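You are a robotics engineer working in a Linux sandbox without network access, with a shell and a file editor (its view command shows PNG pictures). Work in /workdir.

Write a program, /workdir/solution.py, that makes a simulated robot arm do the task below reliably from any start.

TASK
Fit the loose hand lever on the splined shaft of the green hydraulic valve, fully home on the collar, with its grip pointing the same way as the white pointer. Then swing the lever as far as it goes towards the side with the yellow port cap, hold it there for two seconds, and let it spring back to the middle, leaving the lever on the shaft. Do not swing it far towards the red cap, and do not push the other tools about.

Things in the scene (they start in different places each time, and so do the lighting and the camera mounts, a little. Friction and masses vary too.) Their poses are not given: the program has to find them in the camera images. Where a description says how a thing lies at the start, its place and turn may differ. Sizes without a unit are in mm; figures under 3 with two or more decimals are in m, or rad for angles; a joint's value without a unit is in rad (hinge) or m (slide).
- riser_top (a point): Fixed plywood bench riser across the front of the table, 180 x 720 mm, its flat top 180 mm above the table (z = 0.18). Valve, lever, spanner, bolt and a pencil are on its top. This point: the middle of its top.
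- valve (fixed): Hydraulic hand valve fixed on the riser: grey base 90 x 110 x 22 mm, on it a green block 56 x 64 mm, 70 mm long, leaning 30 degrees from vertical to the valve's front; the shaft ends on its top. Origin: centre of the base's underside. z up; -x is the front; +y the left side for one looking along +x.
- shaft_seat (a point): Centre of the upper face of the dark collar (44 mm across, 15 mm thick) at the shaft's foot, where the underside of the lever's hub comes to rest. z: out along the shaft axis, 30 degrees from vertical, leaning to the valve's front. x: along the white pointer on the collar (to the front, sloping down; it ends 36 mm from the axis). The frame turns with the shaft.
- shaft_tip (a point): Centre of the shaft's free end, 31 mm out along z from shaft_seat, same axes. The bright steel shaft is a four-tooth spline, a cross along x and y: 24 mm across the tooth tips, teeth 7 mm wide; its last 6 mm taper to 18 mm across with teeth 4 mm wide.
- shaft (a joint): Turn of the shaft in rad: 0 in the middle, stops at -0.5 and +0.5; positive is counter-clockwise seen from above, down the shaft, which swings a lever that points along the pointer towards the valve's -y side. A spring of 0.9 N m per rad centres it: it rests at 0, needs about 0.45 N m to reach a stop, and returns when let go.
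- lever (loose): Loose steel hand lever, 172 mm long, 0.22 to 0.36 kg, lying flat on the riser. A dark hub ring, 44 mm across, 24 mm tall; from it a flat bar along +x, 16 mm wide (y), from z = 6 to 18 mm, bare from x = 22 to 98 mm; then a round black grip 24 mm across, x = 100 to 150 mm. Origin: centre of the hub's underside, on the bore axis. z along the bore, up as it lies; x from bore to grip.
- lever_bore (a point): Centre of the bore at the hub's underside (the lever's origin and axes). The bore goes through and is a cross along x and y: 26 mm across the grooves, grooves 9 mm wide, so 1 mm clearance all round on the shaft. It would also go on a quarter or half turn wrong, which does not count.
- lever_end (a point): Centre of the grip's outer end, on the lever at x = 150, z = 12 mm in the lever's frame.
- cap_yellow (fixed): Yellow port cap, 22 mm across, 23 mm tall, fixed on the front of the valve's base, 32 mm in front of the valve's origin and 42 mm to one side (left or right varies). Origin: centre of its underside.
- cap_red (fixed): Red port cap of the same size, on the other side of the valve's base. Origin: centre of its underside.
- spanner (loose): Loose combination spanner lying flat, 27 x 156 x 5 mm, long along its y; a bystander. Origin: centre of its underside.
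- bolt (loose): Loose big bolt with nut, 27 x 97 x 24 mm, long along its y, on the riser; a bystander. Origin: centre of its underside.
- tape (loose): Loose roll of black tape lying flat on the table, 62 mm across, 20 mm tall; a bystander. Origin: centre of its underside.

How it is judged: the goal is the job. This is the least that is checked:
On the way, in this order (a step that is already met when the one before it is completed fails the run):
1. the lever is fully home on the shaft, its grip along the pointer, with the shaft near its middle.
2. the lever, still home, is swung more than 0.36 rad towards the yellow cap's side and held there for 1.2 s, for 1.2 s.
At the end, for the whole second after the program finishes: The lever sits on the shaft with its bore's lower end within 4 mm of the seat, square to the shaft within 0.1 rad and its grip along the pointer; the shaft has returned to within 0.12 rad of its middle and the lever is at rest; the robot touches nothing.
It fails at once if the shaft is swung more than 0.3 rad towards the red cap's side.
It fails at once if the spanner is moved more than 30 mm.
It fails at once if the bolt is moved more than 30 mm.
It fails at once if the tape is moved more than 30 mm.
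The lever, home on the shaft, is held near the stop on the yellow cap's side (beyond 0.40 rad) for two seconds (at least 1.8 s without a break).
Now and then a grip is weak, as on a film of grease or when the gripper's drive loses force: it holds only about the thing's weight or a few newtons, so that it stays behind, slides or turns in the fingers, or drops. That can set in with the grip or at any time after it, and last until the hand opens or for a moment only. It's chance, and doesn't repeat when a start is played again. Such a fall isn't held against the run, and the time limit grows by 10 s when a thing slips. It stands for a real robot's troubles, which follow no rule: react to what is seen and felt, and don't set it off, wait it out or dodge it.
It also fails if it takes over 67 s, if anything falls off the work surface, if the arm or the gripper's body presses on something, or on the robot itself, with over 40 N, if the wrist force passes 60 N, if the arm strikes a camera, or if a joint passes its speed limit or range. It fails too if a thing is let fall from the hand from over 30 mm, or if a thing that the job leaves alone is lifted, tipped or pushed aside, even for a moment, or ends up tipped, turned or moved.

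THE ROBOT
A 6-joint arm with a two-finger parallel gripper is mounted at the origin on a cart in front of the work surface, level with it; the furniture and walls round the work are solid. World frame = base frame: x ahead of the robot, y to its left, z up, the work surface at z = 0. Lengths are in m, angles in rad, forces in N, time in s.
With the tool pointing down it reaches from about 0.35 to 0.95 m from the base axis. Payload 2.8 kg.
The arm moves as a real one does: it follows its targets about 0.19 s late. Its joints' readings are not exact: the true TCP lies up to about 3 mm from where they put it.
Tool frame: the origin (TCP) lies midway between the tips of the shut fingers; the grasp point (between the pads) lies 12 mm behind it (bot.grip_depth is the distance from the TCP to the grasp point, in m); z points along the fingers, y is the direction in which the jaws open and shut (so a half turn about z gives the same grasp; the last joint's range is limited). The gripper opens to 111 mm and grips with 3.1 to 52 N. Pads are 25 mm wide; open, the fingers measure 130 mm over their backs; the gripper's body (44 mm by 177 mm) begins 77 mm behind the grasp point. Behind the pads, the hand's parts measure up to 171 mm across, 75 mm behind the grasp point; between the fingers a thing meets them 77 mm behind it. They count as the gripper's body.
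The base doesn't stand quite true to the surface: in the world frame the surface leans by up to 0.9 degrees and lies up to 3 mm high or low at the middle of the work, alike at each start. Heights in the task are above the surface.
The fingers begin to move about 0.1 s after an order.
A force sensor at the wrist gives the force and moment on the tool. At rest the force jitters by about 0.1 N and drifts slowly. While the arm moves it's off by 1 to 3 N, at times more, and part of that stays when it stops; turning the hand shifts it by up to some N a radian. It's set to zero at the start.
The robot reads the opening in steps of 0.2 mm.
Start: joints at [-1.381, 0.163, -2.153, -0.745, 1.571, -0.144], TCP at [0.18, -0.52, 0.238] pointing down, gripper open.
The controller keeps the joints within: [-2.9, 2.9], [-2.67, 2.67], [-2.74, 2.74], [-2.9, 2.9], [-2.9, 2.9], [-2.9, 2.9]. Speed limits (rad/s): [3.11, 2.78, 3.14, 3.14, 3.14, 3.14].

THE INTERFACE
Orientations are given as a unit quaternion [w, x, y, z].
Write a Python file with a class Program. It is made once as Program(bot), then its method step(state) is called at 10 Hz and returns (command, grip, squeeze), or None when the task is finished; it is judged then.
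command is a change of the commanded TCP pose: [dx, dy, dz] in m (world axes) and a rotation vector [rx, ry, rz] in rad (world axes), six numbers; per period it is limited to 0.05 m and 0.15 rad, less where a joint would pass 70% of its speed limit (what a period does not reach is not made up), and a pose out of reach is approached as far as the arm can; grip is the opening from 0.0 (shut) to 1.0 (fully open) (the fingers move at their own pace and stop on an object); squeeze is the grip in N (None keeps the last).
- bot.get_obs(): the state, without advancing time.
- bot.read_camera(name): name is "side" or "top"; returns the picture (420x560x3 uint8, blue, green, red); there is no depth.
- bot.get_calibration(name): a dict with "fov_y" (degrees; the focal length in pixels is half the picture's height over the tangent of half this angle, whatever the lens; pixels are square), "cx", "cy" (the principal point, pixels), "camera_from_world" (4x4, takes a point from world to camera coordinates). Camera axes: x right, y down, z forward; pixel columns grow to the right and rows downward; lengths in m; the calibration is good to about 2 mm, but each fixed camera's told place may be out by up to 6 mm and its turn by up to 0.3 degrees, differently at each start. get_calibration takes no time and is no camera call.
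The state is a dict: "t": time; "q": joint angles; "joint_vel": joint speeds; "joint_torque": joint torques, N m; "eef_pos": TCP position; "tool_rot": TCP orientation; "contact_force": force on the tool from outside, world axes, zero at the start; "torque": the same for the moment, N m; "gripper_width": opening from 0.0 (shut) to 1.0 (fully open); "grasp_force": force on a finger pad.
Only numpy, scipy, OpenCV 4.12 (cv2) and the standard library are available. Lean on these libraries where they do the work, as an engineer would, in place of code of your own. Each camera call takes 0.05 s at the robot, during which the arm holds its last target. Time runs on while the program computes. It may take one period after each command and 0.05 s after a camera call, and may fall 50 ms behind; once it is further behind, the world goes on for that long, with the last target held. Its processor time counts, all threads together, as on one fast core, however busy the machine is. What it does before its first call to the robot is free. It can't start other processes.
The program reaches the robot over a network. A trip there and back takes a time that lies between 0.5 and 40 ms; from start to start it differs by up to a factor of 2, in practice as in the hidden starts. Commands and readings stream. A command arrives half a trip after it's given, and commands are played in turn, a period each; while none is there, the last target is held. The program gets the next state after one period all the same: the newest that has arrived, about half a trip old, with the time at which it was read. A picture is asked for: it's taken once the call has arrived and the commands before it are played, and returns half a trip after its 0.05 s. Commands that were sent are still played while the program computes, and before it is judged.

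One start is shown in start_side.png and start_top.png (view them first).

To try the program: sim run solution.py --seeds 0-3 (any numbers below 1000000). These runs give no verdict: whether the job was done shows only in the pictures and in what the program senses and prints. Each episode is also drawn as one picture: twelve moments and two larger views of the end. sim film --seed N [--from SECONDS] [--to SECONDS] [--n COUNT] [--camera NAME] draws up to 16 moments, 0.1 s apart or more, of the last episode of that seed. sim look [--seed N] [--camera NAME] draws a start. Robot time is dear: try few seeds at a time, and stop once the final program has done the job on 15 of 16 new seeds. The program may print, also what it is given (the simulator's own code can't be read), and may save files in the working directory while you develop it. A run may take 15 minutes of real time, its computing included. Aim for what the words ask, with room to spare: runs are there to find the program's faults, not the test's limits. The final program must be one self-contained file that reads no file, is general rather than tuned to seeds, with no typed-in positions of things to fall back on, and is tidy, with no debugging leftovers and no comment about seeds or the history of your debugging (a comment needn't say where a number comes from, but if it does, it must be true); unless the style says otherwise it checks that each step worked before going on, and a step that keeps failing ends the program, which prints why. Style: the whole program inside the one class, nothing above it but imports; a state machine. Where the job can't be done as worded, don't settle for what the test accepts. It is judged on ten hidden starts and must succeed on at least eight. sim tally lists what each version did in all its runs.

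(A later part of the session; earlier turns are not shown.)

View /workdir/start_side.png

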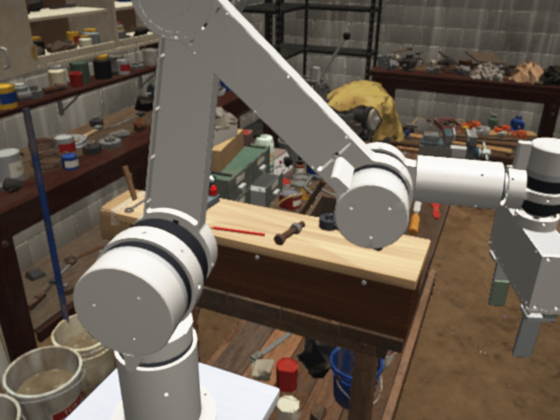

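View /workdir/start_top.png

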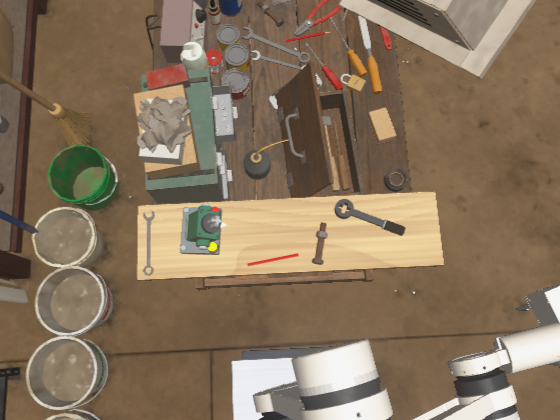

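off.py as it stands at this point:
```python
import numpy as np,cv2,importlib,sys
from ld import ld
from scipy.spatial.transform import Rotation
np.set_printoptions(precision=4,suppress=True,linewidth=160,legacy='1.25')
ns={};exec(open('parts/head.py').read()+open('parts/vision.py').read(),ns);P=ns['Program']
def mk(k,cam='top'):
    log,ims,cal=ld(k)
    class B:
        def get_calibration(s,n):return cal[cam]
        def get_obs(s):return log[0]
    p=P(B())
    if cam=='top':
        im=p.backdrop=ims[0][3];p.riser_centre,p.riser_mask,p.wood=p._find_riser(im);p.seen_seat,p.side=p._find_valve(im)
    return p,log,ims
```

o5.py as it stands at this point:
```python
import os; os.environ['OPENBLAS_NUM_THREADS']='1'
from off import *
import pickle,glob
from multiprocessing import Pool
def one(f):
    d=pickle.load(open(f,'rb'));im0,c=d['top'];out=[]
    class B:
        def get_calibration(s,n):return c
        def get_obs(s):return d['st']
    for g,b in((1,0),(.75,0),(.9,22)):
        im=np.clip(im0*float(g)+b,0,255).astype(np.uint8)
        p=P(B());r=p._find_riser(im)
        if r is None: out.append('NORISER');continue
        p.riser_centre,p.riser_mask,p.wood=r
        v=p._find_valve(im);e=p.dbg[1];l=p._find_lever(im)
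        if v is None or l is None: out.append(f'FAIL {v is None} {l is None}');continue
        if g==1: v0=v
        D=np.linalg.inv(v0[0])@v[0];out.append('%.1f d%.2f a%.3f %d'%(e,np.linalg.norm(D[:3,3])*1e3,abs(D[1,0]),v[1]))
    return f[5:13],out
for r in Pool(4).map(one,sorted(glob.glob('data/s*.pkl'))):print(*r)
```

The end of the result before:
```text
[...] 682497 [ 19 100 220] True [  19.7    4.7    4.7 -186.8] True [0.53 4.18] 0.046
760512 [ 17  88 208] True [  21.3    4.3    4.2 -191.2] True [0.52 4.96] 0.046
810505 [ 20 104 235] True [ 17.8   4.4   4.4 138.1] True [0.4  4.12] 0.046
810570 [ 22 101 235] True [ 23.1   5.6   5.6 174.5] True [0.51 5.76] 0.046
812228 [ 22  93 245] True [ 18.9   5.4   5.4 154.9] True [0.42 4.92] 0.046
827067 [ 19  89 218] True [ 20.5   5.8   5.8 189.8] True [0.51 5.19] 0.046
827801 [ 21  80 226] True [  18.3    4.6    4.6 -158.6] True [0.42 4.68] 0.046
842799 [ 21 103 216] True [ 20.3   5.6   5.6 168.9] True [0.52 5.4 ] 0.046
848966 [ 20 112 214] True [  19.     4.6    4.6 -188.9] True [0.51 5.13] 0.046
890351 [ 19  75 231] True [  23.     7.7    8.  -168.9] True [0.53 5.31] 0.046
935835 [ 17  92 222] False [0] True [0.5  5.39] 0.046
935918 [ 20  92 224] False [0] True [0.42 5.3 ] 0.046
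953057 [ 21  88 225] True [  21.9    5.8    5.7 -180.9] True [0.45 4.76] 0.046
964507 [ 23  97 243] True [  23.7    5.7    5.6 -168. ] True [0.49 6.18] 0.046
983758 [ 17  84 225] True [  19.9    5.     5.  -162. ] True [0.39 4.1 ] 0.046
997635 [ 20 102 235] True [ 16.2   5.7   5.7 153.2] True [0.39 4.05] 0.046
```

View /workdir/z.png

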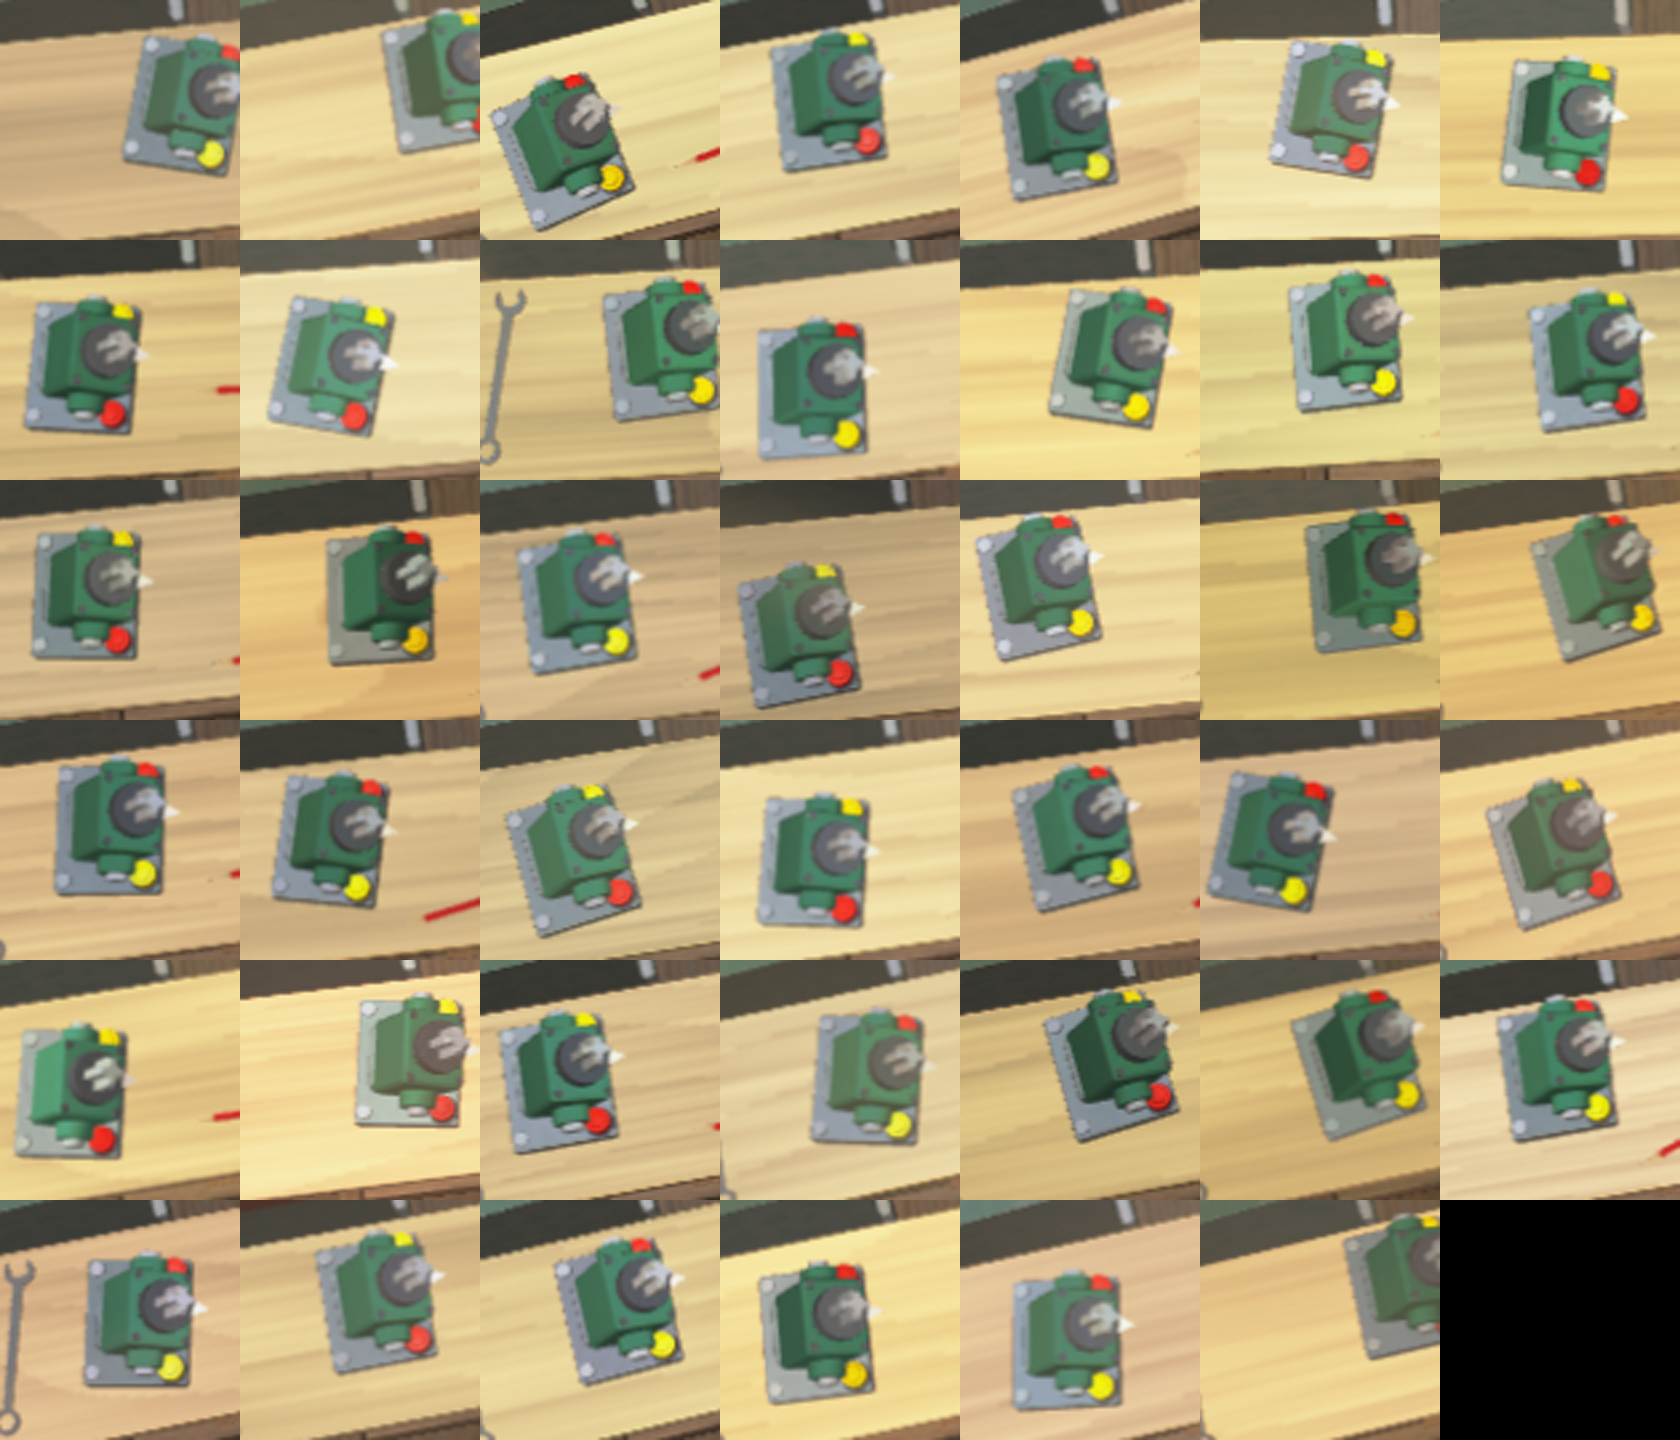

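```bash
cd /workdir; sed -i "s/out=\[\]/out=[];v0=[np.eye(4)]/; s/{v is None} {l is None}/{v is None} {l is None} {e} {p.dbg[:2]}/" o5.py; python3 o5.py
```

```text
s0.pkl ['5.3 d0.00 a0.000 1', '4.0 d0.02 a0.000 1', '4.8 d0.04 a0.000 1']
s1.pkl ['4.7 d0.00 a0.000 1', '3.5 d0.03 a0.000 1', '4.2 d0.02 a0.000 1']
s10.pkl ['4.4 d0.00 a0.000 1', '3.3 d0.14 a0.001 1', '4.0 d0.04 a0.000 1']
s11.pkl ['4.9 d0.00 a0.000 -1', '3.7 d0.05 a0.001 -1', '4.4 d0.05 a0.001 -1']
s2.pkl ['5.5 d0.00 a0.000 1', '4.1 d0.03 a0.001 1', '4.9 d0.03 a0.002 1']
s3.pkl ['8.0 d0.00 a0.000 1', '6.0 d0.04 a0.000 1', '7.2 d0.09 a0.002 1']
s4.pkl ['4.7 d0.00 a0.000 1', '3.5 d0.10 a0.001 1', '4.2 d0.11 a0.002 1']
s5.pkl ['4.9 d0.00 a0.000 -1', '3.7 d0.04 a0.000 -1', '4.4 d0.00 a0.000 -1']
s6.pkl ['3.9 d0.00 a0.000 -1', '3.0 d0.07 a0.003 -1', '3.5 d0.19 a0.003 -1']
s7.pkl ['4.4 d0.00 a0.000 1', '3.3 d0.01 a0.001 1', '4.0 d0.02 a0.001 1']
s8.pkl ['5.8 d0.00 a0.000 -1', '4.4 d0.01 a0.000 -1', '5.2 d0.04 a0.001 -1']
s9.pkl ['4.7 d0.00 a0.000 -1', '3.5 d0.03 a0.001 -1', '4.2 d0.02 a0.001 -1']
s_000000 ['4.2 d0.00 a0.000 -1', '3.3 d0.08 a0.001 -1', '3.9 d0.09 a0.001 -1']
s_017744 ['6.6 d0.00 a0.000 1', '5.0 d0.05 a0.000 1', '6.0 d0.09 a0.000 1']
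s_087845 ['5.0 d0.00 a0.000 -1', '3.7 d0.01 a0.000 -1', '4.5 d0.04 a0.001 -1']
s_171885 ['6.0 d0.00 a0.000 1', '4.5 d0.03 a0.000 1', '5.4 d0.00 a0.000 1']
s_204434 ['5.0 d0.00 a0.000 -1', '3.7 d0.08 a0.002 -1', '4.4 d0.20 a0.000 -1']
s_275070 ['6.8 d0.00 a0.000 1', '5.1 d0.15 a0.000 1', '6.1 d0.02 a0.000 1']
s_281060 ['5.8 d0.00 a0.000 1', '4.3 d0.01 a0.001 1', '5.2 d0.03 a0.001 1']
s_348093 ['5.1 d0.00 a0.000 1', '3.8 d0.06 a0.001 1', '4.6 d0.01 a0.002 1']
s_349737 ['4.8 d0.00 a0.000 1', '3.6 d0.07 a0.000 1', '4.4 d0.04 a0.000 1']
s_355492 ['5.4 d0.00 a0.000 -1', '4.1 d0.02 a0.000 -1', '4.8 d0.06 a0.001 -1']
s_414450 ['5.2 d0.00 a0.000 -1', '3.8 d0.14 a0.004 -1', '4.6 d0.11 a0.003 -1']
s_417091 ['5.9 d0.00 a0.000 -1', '4.4 d0.03 a0.000 -1', '5.3 d0.08 a0.001 -1']
s_437397 ['6.3 d0.00 a0.000 -1', '4.7 d0.02 a0.002 -1', '5.8 d0.11 a0.002 -1']
s_446506 ['5.3 d0.00 a0.000 1', '3.9 d0.03 a0.001 1', '4.8 d0.03 a0.002 1']
s_455830 ['5.1 d0.00 a0.000 1', '3.8 d0.06 a0.001 1', '4.6 d0.10 a0.000 1']
s_458194 ['5.5 d0.00 a0.000 -1', '4.1 d0.06 a0.001 -1', '4.9 d0.02 a0.000 -1']
s_534607 ['5.8 d0.00 a0.000 -1', '4.3 d0.03 a0.003 -1', '5.1 d0.04 a0.002 -1']
s_550200 ['4.8 d0.00 a0.000 1', '3.6 d0.15 a0.002 1', '4.4 d0.15 a0.002 1']
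s_582611 ['5.7 d0.00 a0.000 -1', '4.3 d0.09 a0.000 -1', '5.1 d0.03 a0.000 -1']
s_606645 ['5.1 d0.00 a0.000 -1', '3.9 d0.03 a0.001 -1', '4.6 d0.06 a0.000 -1']
s_617741 ['4.7 d0.00 a0.000 -1', '3.5 d0.06 a0.000 -1', '4.2 d0.04 a0.000 -1']
s_622014 ['6.6 d0.00 a0.000 -1', '4.7 d0.06 a0.001 -1', '5.6 d0.05 a0.001 -1']
s_623855 ['4.8 d0.00 a0.000 -1', '3.6 d0.04 a0.001 -1', '4.3 d0.07 a0.000 -1']
s_643324 ['4.4 d0.00 a0.000 1', '3.3 d0.05 a0.000 1', '3.9 d0.05 a0.000 1']
s_645517 ['5.0 d0.00 a0.000 1', '3.8 d0.03 a0.000 1', '4.5 d0.03 a0.001 1']
s_682497 ['4.7 d0.00 a0.000 -1', '3.5 d0.09 a0.001 -1', '4.2 d0.06 a0.000 -1']
s_760512 ['4.2 d0.00 a0.000 -1', '3.2 d0.03 a0.000 -1', '3.8 d0.02 a0.000 -1']
s_810505 ['4.4 d0.00 a0.000 1', '3.3 d0.01 a0.000 1', '4.0 d0.03 a0.000 1']
s_810570 ['5.6 d0.00 a0.000 1', '4.2 d0.00 a0.000 1', '5.1 d0.16 a0.000 1']
s_812228 ['5.4 d0.00 a0.000 1', '4.0 d0.05 a0.001 1', '4.9 d0.13 a0.000 1']
s_827067 ['5.8 d0.00 a0.000 1', '4.4 d0.04 a0.001 1', '5.2 d0.05 a0.001 1']
s_827801 ['4.6 d0.00 a0.000 -1', '3.4 d0.08 a0.001 -1', '4.1 d0.10 a0.000 -1']
s_842799 ['5.6 d0.00 a0.000 1', '4.2 d0.02 a0.000 1', '5.0 d0.03 a0.001 1']
s_848966 ['4.6 d0.00 a0.000 -1', '3.4 d0.06 a0.000 -1', '4.1 d0.04 a0.000 -1']
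s_890351 ['8.0 d0.00 a0.000 -1', '5.7 d0.06 a0.001 -1', '7.2 d0.04 a0.000 -1']
s_935835 ['4.9 d0.00 a0.000 -1', '3.7 d0.00 a0.000 -1', '4.4 d0.02 a0.000 -1']
s_935918 ['4.9 d0.00 a0.000 1', '3.5 d0.04 a0.002 1', '4.5 d0.08 a0.001 1']
s_953057 ['5.7 d0.00 a0.000 -1', '4.3 d0.00 a0.000 -1', '5.2 d0.02 a0.000 -1']
s_964507 ['5.6 d0.00 a0.000 -1', '4.2 d0.02 a0.001 -1', '5.0 d0.04 a0.001 -1']
s_983758 ['4.9 d0.00 a0.000 -1', '3.7 d0.02 a0.000 -1', '4.4 d0.05 a0.001 -1']
s_997635 ['FAIL True False 16.624405336200578 (0.3993540406227112, 4.07570169219652)', '4.5 d542.93 a0.866 1', '9.7 d541.79 a0.860 1']
```

```bash
cd /workdir; cat > o6.py <<'E'
from off import *
import pickle
d=pickle.load(open('data/s_997635.pkl','rb'));im,c=d['top']
class B:
    def get_calibration(s,n):return c
    def get_obs(s):return d['st']
p=P(B());p.riser_centre,p.riser_mask,p.wood=p._find_riser(im)
f=p._fit
def g(i,m,T,*a,**k):
    r=f(i,m,T,*a,**k);print(T[:2,3],np.arctan2(T[1,0],T[0,0]),'->',r[0][:2,3],np.arctan2(r[0][1,0],r[0][0,0]),r[1]);return r
p._fit=g;p._find_valve(im)
cv2.imwrite('z.png',cv2.resize(np.vstack([im[170:310,120:460],cv2.cvtColor(cv2.subtract(im[...,2],im[...,0]),8)[170:310,120:460]]),None,fx=4,fy=4,interpolation=cv2.INTER_CUBIC))
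E
python3 o6.py
```

View /workdir/z.png

```text
[0.4717 0.0945] 1.1173913631862389 -> [0.4746 0.0977] 1.1618141111651399 16.610384249948243
[0.4652 0.0906] 3.1005766703658257 -> [0.474  0.1141] 3.030420675842821 16.619064786600426
[0.4746 0.0977] 1.1618141111651399 -> [0.4746 0.0977] 1.1618160386433025 16.624405336200578
```

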